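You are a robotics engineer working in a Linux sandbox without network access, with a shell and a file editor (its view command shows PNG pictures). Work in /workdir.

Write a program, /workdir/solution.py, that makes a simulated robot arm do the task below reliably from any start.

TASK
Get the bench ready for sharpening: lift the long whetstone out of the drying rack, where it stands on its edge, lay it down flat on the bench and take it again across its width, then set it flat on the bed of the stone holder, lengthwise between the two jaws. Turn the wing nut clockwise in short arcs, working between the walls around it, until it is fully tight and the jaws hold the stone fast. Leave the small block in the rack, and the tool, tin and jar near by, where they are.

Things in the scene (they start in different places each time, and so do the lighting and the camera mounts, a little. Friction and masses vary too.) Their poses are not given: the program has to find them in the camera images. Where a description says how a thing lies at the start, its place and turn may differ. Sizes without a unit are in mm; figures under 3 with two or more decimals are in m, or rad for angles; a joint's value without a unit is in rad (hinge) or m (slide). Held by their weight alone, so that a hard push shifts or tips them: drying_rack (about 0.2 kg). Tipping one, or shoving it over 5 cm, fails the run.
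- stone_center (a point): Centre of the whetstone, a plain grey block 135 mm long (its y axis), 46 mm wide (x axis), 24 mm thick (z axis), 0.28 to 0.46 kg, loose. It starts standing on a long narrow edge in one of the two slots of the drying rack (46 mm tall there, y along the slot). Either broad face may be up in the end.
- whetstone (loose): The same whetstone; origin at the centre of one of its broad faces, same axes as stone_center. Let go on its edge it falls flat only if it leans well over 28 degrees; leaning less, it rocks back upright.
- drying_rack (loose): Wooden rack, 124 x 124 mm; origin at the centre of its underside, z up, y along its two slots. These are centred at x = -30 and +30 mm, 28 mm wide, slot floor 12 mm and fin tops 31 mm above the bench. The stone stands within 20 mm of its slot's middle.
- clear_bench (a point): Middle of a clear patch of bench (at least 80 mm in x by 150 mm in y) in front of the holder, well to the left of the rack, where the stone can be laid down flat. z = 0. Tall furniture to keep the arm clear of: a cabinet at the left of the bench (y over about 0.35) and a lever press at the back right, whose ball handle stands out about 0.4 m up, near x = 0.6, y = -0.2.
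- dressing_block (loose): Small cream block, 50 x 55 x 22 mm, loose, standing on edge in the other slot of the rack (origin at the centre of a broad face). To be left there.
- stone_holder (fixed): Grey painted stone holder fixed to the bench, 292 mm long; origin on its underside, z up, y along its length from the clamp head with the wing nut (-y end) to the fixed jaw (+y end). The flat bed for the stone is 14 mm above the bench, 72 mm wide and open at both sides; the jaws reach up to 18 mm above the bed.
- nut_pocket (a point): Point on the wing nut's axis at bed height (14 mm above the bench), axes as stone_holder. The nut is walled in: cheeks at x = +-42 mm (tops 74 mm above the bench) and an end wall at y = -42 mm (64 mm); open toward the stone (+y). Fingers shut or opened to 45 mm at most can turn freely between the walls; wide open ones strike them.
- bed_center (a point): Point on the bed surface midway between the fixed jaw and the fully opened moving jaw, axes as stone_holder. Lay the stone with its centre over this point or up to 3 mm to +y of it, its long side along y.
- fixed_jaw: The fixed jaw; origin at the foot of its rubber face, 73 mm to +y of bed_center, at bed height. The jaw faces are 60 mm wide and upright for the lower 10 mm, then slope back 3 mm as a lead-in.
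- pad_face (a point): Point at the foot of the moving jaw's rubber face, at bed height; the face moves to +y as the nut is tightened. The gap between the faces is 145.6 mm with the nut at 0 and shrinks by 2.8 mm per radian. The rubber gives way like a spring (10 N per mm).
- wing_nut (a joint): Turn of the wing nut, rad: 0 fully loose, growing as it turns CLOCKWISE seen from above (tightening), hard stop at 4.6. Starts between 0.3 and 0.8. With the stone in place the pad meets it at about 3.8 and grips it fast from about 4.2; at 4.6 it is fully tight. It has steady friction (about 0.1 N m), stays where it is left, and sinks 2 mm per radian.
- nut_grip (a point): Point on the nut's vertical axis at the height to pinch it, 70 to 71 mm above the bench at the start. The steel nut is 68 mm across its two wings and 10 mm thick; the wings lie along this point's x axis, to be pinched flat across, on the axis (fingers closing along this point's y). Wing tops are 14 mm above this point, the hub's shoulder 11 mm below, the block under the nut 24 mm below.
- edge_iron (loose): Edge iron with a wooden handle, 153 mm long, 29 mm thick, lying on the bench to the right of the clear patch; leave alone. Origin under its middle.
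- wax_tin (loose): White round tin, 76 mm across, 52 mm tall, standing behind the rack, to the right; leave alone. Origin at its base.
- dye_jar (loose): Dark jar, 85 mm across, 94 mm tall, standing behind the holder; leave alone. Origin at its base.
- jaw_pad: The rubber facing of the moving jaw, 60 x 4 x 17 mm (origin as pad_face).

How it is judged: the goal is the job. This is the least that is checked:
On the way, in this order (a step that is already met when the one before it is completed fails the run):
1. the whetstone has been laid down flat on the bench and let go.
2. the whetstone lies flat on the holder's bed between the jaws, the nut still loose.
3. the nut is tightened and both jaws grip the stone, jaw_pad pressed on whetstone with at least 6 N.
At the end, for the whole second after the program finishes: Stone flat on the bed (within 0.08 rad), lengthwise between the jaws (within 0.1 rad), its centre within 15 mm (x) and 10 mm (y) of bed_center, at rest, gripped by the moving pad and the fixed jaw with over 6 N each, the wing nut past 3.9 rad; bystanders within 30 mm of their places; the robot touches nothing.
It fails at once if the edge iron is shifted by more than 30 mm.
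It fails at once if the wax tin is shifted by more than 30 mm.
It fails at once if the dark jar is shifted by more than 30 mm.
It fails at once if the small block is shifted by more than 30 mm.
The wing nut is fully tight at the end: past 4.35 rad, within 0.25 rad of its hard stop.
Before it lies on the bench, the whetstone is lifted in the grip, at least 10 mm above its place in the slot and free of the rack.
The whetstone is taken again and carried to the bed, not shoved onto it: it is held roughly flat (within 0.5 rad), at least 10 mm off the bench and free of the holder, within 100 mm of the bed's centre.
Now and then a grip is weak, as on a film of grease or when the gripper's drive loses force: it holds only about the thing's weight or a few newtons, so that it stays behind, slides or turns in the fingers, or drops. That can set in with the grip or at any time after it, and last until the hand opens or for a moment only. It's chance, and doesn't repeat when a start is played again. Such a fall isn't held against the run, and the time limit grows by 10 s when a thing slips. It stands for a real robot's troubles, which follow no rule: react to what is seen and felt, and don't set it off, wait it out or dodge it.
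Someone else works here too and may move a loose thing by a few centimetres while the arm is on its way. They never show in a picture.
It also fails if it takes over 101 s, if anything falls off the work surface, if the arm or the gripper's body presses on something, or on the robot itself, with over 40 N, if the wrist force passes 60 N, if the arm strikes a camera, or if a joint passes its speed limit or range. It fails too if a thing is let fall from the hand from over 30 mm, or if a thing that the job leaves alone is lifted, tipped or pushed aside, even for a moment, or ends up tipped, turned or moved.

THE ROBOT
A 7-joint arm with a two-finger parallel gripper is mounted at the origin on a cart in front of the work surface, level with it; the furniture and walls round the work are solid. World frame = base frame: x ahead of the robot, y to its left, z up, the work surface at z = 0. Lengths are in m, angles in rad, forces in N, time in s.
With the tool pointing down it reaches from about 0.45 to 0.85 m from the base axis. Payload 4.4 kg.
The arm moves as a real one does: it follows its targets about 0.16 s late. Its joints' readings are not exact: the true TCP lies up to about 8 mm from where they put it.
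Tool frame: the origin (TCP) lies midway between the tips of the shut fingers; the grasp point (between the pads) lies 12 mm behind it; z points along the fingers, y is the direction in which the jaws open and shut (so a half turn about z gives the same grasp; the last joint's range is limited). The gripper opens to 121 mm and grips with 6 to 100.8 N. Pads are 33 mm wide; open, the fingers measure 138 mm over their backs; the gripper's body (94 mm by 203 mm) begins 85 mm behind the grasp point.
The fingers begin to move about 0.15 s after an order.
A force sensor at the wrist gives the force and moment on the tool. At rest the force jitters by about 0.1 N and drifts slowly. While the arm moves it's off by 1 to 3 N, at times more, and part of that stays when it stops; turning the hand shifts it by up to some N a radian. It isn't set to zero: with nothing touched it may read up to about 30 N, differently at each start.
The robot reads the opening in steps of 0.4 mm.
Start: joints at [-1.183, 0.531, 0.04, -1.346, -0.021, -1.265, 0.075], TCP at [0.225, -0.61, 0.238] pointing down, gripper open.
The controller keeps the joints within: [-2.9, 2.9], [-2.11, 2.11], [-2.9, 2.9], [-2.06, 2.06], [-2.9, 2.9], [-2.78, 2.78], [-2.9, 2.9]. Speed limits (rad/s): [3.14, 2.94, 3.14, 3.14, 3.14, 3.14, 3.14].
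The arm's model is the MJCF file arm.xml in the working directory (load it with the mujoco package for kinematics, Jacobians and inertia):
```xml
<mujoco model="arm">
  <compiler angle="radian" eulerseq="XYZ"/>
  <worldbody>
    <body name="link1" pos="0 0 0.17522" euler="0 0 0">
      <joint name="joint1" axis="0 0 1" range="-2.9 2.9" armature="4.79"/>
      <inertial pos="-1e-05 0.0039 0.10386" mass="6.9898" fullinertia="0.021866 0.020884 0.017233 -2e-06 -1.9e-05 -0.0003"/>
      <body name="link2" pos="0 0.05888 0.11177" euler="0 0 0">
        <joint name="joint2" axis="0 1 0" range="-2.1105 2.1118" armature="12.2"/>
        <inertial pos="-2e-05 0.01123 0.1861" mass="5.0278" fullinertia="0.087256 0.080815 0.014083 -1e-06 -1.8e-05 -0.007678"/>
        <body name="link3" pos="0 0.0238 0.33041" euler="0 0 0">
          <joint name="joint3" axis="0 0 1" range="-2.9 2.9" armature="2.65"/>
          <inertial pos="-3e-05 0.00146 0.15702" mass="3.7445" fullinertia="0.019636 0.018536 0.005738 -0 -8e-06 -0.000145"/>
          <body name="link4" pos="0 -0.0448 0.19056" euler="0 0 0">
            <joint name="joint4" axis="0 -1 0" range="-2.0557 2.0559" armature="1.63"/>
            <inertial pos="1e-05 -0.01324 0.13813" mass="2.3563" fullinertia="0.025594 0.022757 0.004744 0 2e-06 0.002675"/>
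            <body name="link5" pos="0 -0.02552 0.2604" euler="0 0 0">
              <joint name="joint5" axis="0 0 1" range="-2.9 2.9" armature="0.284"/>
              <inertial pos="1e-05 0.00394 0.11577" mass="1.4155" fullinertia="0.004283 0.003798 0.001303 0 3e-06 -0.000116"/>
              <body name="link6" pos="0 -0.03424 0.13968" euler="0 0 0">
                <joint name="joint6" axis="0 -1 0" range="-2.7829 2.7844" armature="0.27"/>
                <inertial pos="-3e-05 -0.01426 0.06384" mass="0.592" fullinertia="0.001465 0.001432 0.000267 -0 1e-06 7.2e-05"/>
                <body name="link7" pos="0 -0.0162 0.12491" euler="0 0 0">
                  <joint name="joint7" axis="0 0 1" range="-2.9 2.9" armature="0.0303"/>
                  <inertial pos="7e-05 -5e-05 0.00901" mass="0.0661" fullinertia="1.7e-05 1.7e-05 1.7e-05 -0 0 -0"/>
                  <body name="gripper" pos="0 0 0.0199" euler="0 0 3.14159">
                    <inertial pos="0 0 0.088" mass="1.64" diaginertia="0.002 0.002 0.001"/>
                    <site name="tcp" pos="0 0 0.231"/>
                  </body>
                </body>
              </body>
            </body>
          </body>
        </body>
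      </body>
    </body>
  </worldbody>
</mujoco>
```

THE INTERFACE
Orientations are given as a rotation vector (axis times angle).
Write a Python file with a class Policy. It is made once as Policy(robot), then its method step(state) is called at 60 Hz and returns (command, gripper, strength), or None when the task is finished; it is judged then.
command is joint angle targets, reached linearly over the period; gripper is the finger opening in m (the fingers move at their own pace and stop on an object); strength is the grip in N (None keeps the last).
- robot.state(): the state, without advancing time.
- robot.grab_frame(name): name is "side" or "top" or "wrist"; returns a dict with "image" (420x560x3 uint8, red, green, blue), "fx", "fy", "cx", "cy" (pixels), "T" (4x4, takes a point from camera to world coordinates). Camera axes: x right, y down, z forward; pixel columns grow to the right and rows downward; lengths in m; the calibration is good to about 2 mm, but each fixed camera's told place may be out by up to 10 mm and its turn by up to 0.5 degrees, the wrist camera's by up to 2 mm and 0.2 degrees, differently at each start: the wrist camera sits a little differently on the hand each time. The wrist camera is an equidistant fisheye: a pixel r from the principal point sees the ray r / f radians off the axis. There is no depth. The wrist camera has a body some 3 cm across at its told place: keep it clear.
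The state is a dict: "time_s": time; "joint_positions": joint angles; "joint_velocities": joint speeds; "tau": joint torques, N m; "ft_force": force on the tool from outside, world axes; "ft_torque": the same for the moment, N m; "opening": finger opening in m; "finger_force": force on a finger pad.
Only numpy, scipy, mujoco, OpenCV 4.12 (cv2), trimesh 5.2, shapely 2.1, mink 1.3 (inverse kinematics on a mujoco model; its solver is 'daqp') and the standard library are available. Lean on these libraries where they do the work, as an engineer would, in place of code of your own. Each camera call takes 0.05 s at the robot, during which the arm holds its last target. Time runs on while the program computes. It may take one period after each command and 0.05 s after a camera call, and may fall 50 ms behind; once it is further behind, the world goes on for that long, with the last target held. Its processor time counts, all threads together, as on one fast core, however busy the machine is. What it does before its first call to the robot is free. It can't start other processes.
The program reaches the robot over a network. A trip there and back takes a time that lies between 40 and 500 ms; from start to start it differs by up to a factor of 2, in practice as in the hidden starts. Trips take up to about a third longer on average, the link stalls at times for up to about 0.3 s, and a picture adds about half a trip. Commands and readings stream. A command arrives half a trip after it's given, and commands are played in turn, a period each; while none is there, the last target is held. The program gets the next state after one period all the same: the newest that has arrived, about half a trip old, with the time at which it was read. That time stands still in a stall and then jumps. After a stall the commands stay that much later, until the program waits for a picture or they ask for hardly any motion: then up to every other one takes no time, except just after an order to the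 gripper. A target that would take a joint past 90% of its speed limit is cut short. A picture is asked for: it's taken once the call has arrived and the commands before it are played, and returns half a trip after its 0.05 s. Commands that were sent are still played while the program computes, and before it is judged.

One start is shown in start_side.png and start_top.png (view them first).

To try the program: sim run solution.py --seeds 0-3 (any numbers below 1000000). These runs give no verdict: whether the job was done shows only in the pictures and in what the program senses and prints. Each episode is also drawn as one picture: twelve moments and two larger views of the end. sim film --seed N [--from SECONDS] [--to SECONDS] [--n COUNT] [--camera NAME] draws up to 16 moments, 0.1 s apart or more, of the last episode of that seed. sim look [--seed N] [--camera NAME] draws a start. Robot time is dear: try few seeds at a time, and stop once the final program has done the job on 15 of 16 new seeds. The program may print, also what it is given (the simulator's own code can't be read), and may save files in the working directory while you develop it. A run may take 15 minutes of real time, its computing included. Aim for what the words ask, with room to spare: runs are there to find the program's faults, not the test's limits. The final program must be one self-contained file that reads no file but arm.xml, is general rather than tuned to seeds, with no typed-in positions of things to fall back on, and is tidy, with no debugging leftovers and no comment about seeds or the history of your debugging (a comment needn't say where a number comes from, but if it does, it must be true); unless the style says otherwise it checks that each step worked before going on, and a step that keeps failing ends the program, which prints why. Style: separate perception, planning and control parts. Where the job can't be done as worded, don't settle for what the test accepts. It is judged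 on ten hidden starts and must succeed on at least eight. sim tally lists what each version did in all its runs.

View /workdir/start_side.png

View /workdir/start_top.png

```bash
cd /workdir; ls -la; cat arm.xml; sim --help; sim run --help; sim look --help; sim film --help; nproc; which python python3; python3 -c "import mujoco,cv2,scipy;print(mujoco.__version__,cv2.__version__,scipy.__version__)"
```

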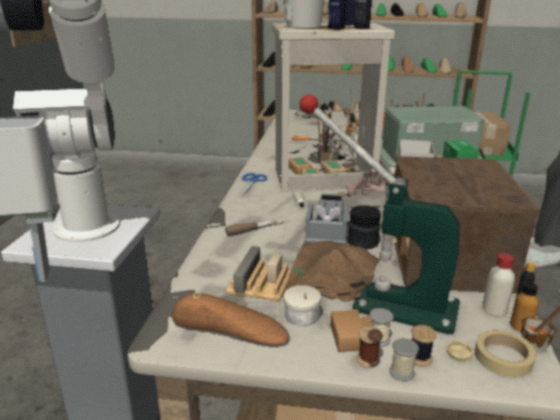

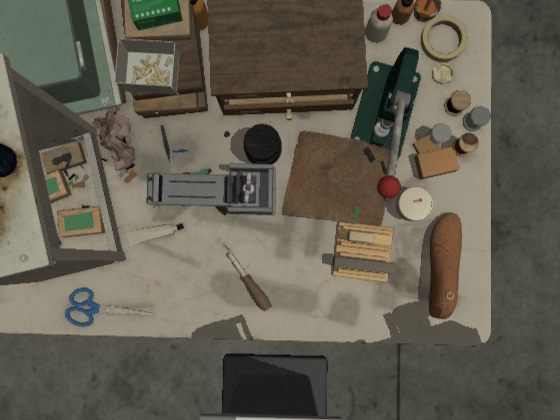

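```text
total 684
drwxr-xr-x  3 agent agent   4096 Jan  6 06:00 .
drwxr-xr-x 23 root  root    4096 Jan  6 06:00 ..
-rw-r--r--  1 agent agent   2417 Jan  1  1970 arm.xml
drwxr-xr-x  2 agent agent   4096 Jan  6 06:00 pics
-rw-r--r--  1 agent agent 347977 Jan  1  1970 start_side.png
-rw-r--r--  1 agent agent 332891 Jan  1  1970 start_top.png
<mujoco model="arm">
  <compiler angle="radian" eulerseq="XYZ"/>
  <worldbody>
    <body name="link1" pos="0 0 0.17522" euler="0 0 0">
      <joint name="joint1" axis="0 0 1" range="-2.9 2.9" armature="4.79"/>
      <inertial pos="-1e-05 0.0039 0.10386" mass="6.9898" fullinertia="0.021866 0.020884 0.017233 -2e-06 -1.9e-05 -0.0003"/>
      <body name="link2" pos="0 0.05888 0.11177" euler="0 0 0">
        <joint name="joint2" axis="0 1 0" range="-2.1105 2.1118" armature="12.2"/>
        <inertial pos="-2e-05 0.01123 0.1861" mass="5.0278" fullinertia="0.087256 0.080815 0.014083 -1e-06 -1.8e-05 -0.007678"/>
        <body name="link3" pos="0 0.0238 0.33041" euler="0 0 0">
          <joint name="joint3" axis="0 0 1" range="-2.9 2.9" armature="2.65"/>
          <inertial pos="-3e-05 0.00146 0.15702" mass="3.7445" fullinertia="0.019636 0.018536 0.005738 -0 -8e-06 -0.000145"/>
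          <body name="link4" pos="0 -0.0448 0.19056" euler="0 0 0">
            <joint name="joint4" axis="0 -1 0" range="-2.0557 2.0559" armature="1.63"/>
            <inertial pos="1e-05 -0.01324 0.13813" mass="2.3563" fullinertia="0.025594 0.022757 0.004744 0 2e-06 0.002675"/>
            <body name="link5" pos="0 -0.02552 0.2604" euler="0 0 0">
              <joint name="joint5" axis="0 0 1" range="-2.9 2.9" armature="0.284"/>
              <inertial pos="1e-05 0.00394 0.11577" mass="1.4155" fullinertia="0.004283 0.003798 0.001303 0 3e-06 -0.000116"/>
              <body name="link6" pos="0 -0.03424 0.13968" euler="0 0 0">
                <joint name="joint6" axis="0 -1 0" range="-2.7829 2.7844" armature="0.27"/>
                <inertial pos="-3e-05 -0.01426 0.06384" mass="0.592" fullinertia="0.001465 0.001432 0.000267 -0 1e-06 7.2e-05"/>
                <body name="link7" pos="0 -0.0162 0.12491" euler="0 0 0">
                  <joint name="joint7" axis="0 0 1" range="-2.9 2.9" armature="0.0303"/>
                  <inertial pos="7e-05 -5e-05 0.00901" mass="0.0661" fullinertia="1.7e-05 1.7e-05 1.7e-05 -0 0 -0"/>
                  <body name="gripper" pos="0 0 0.0199" euler="0 0 3.14159">
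                    <inertial pos="0 0 0.088" mass="1.64" diaginertia="0.002 0.002 0.001"/>
                    <site name="tcp" pos="0 0 0.231"/>
                  </body>
                </body>
              </body>
            </body>
          </body>
        </body>
      </body>
    </body>
  </worldbody>
</mujoco>usage: sim [-h] {run,look,film,tally} ...

positional arguments:
  {run,look,film,tally}

options:
  -h, --help            show this help message and exit
usage: sim run [-h] [--seeds SEEDS] [--film] program

positional arguments:
  program

options:
  -h, --help     show this help message and exit
  --seeds SEEDS
  --film
usage: sim look [-h] [--seed SEED] [--camera CAMERA]

options:
  -h, --help       show this help message and exit
  --seed SEED
  --camera CAMERA
usage: sim film [-h] [--seed SEED] [--from START] [--to STOP] [--n N]
                [--camera CAMERA]

options:
  -h, --help       show this help message and exit
  --seed SEED
  --from START
  --to STOP
  --n N
  --camera CAMERA
4
/bin/python
/bin/python3
3.10.0 4.12.0 1.16.1
```

```bash
cd /workdir; ls pics; for s in 1 2 3; do sim look --seed $s; done; sim look --seed 1 --camera wrist; sim tally; ls pics
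```

```text
picture: /workdir/pics/look_1.png
picture: /workdir/pics/look_2.png
picture: /workdir/pics/look_3.png
picture: /workdir/pics/look_4.png
no runs yet
look_1.png
look_2.png
look_3.png
look_4.png
```

View /workdir/pics/look_1.png

View /workdir/pics/look_2.png

View /workdir/pics/look_3.png

View /workdir/pics/look_4.png

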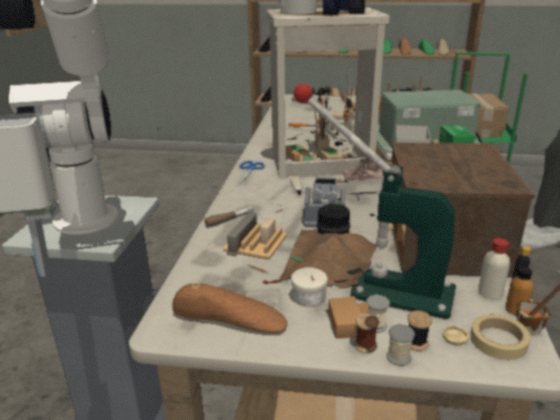

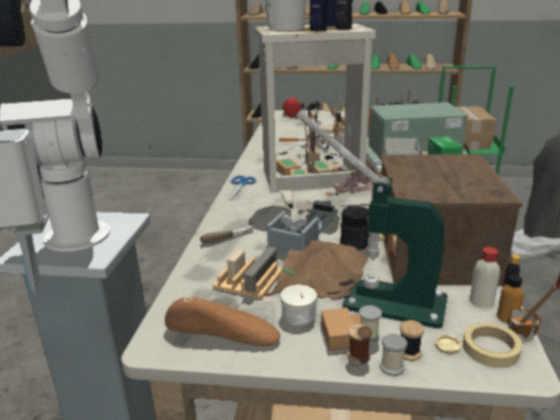

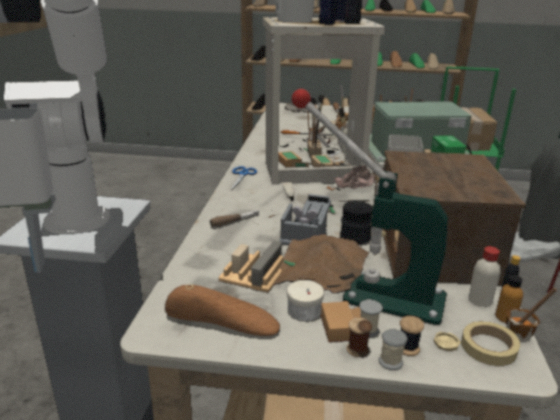

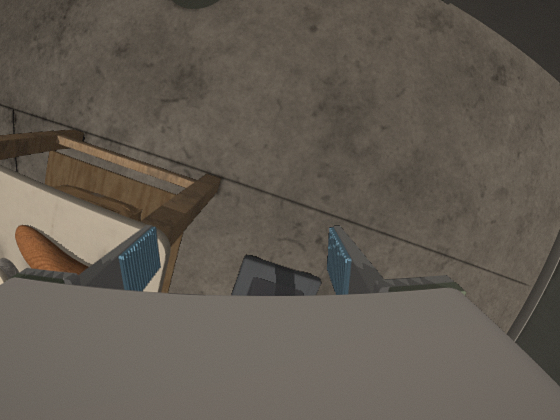

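```bash
cd /workdir; for s in 1 2 3 4 5 6 7 8 9 10 11 12; do sim look --seed $s --camera top; done; python -c "
import cv2,numpy as np
ims=[cv2.imread(f'pics/look_{i}.png') for i in range(5,17)]
print(ims[0].shape)
c=[cv2.resize(i[90:350,100:480],None,fx=1.7,fy=1.7,interpolation=cv2.INTER_CUBIC) for i in ims]
cv2.imwrite('m1.png',np.vstack([np.hstack(c[0:2]),np.hstack(c[2:4]),np.hstack(c[4:6])]))
cv2.imwrite('m2.png',np.vstack([np.hstack(c[6:8]),np.hstack(c[8:10]),np.hstack(c[10:12])]))
"
```

```text
picture: /workdir/pics/look_5.png
picture: /workdir/pics/look_6.png
picture: /workdir/pics/look_7.png
picture: /workdir/pics/look_8.png
picture: /workdir/pics/look_9.png
picture: /workdir/pics/look_10.png
picture: /workdir/pics/look_11.png
picture: /workdir/pics/look_12.png
picture: /workdir/pics/look_13.png
picture: /workdir/pics/look_14.png
picture: /workdir/pics/look_15.png
picture: /workdir/pics/look_16.png
(420, 560, 3)
```

View /workdir/m1.png

View /workdir/m2.png

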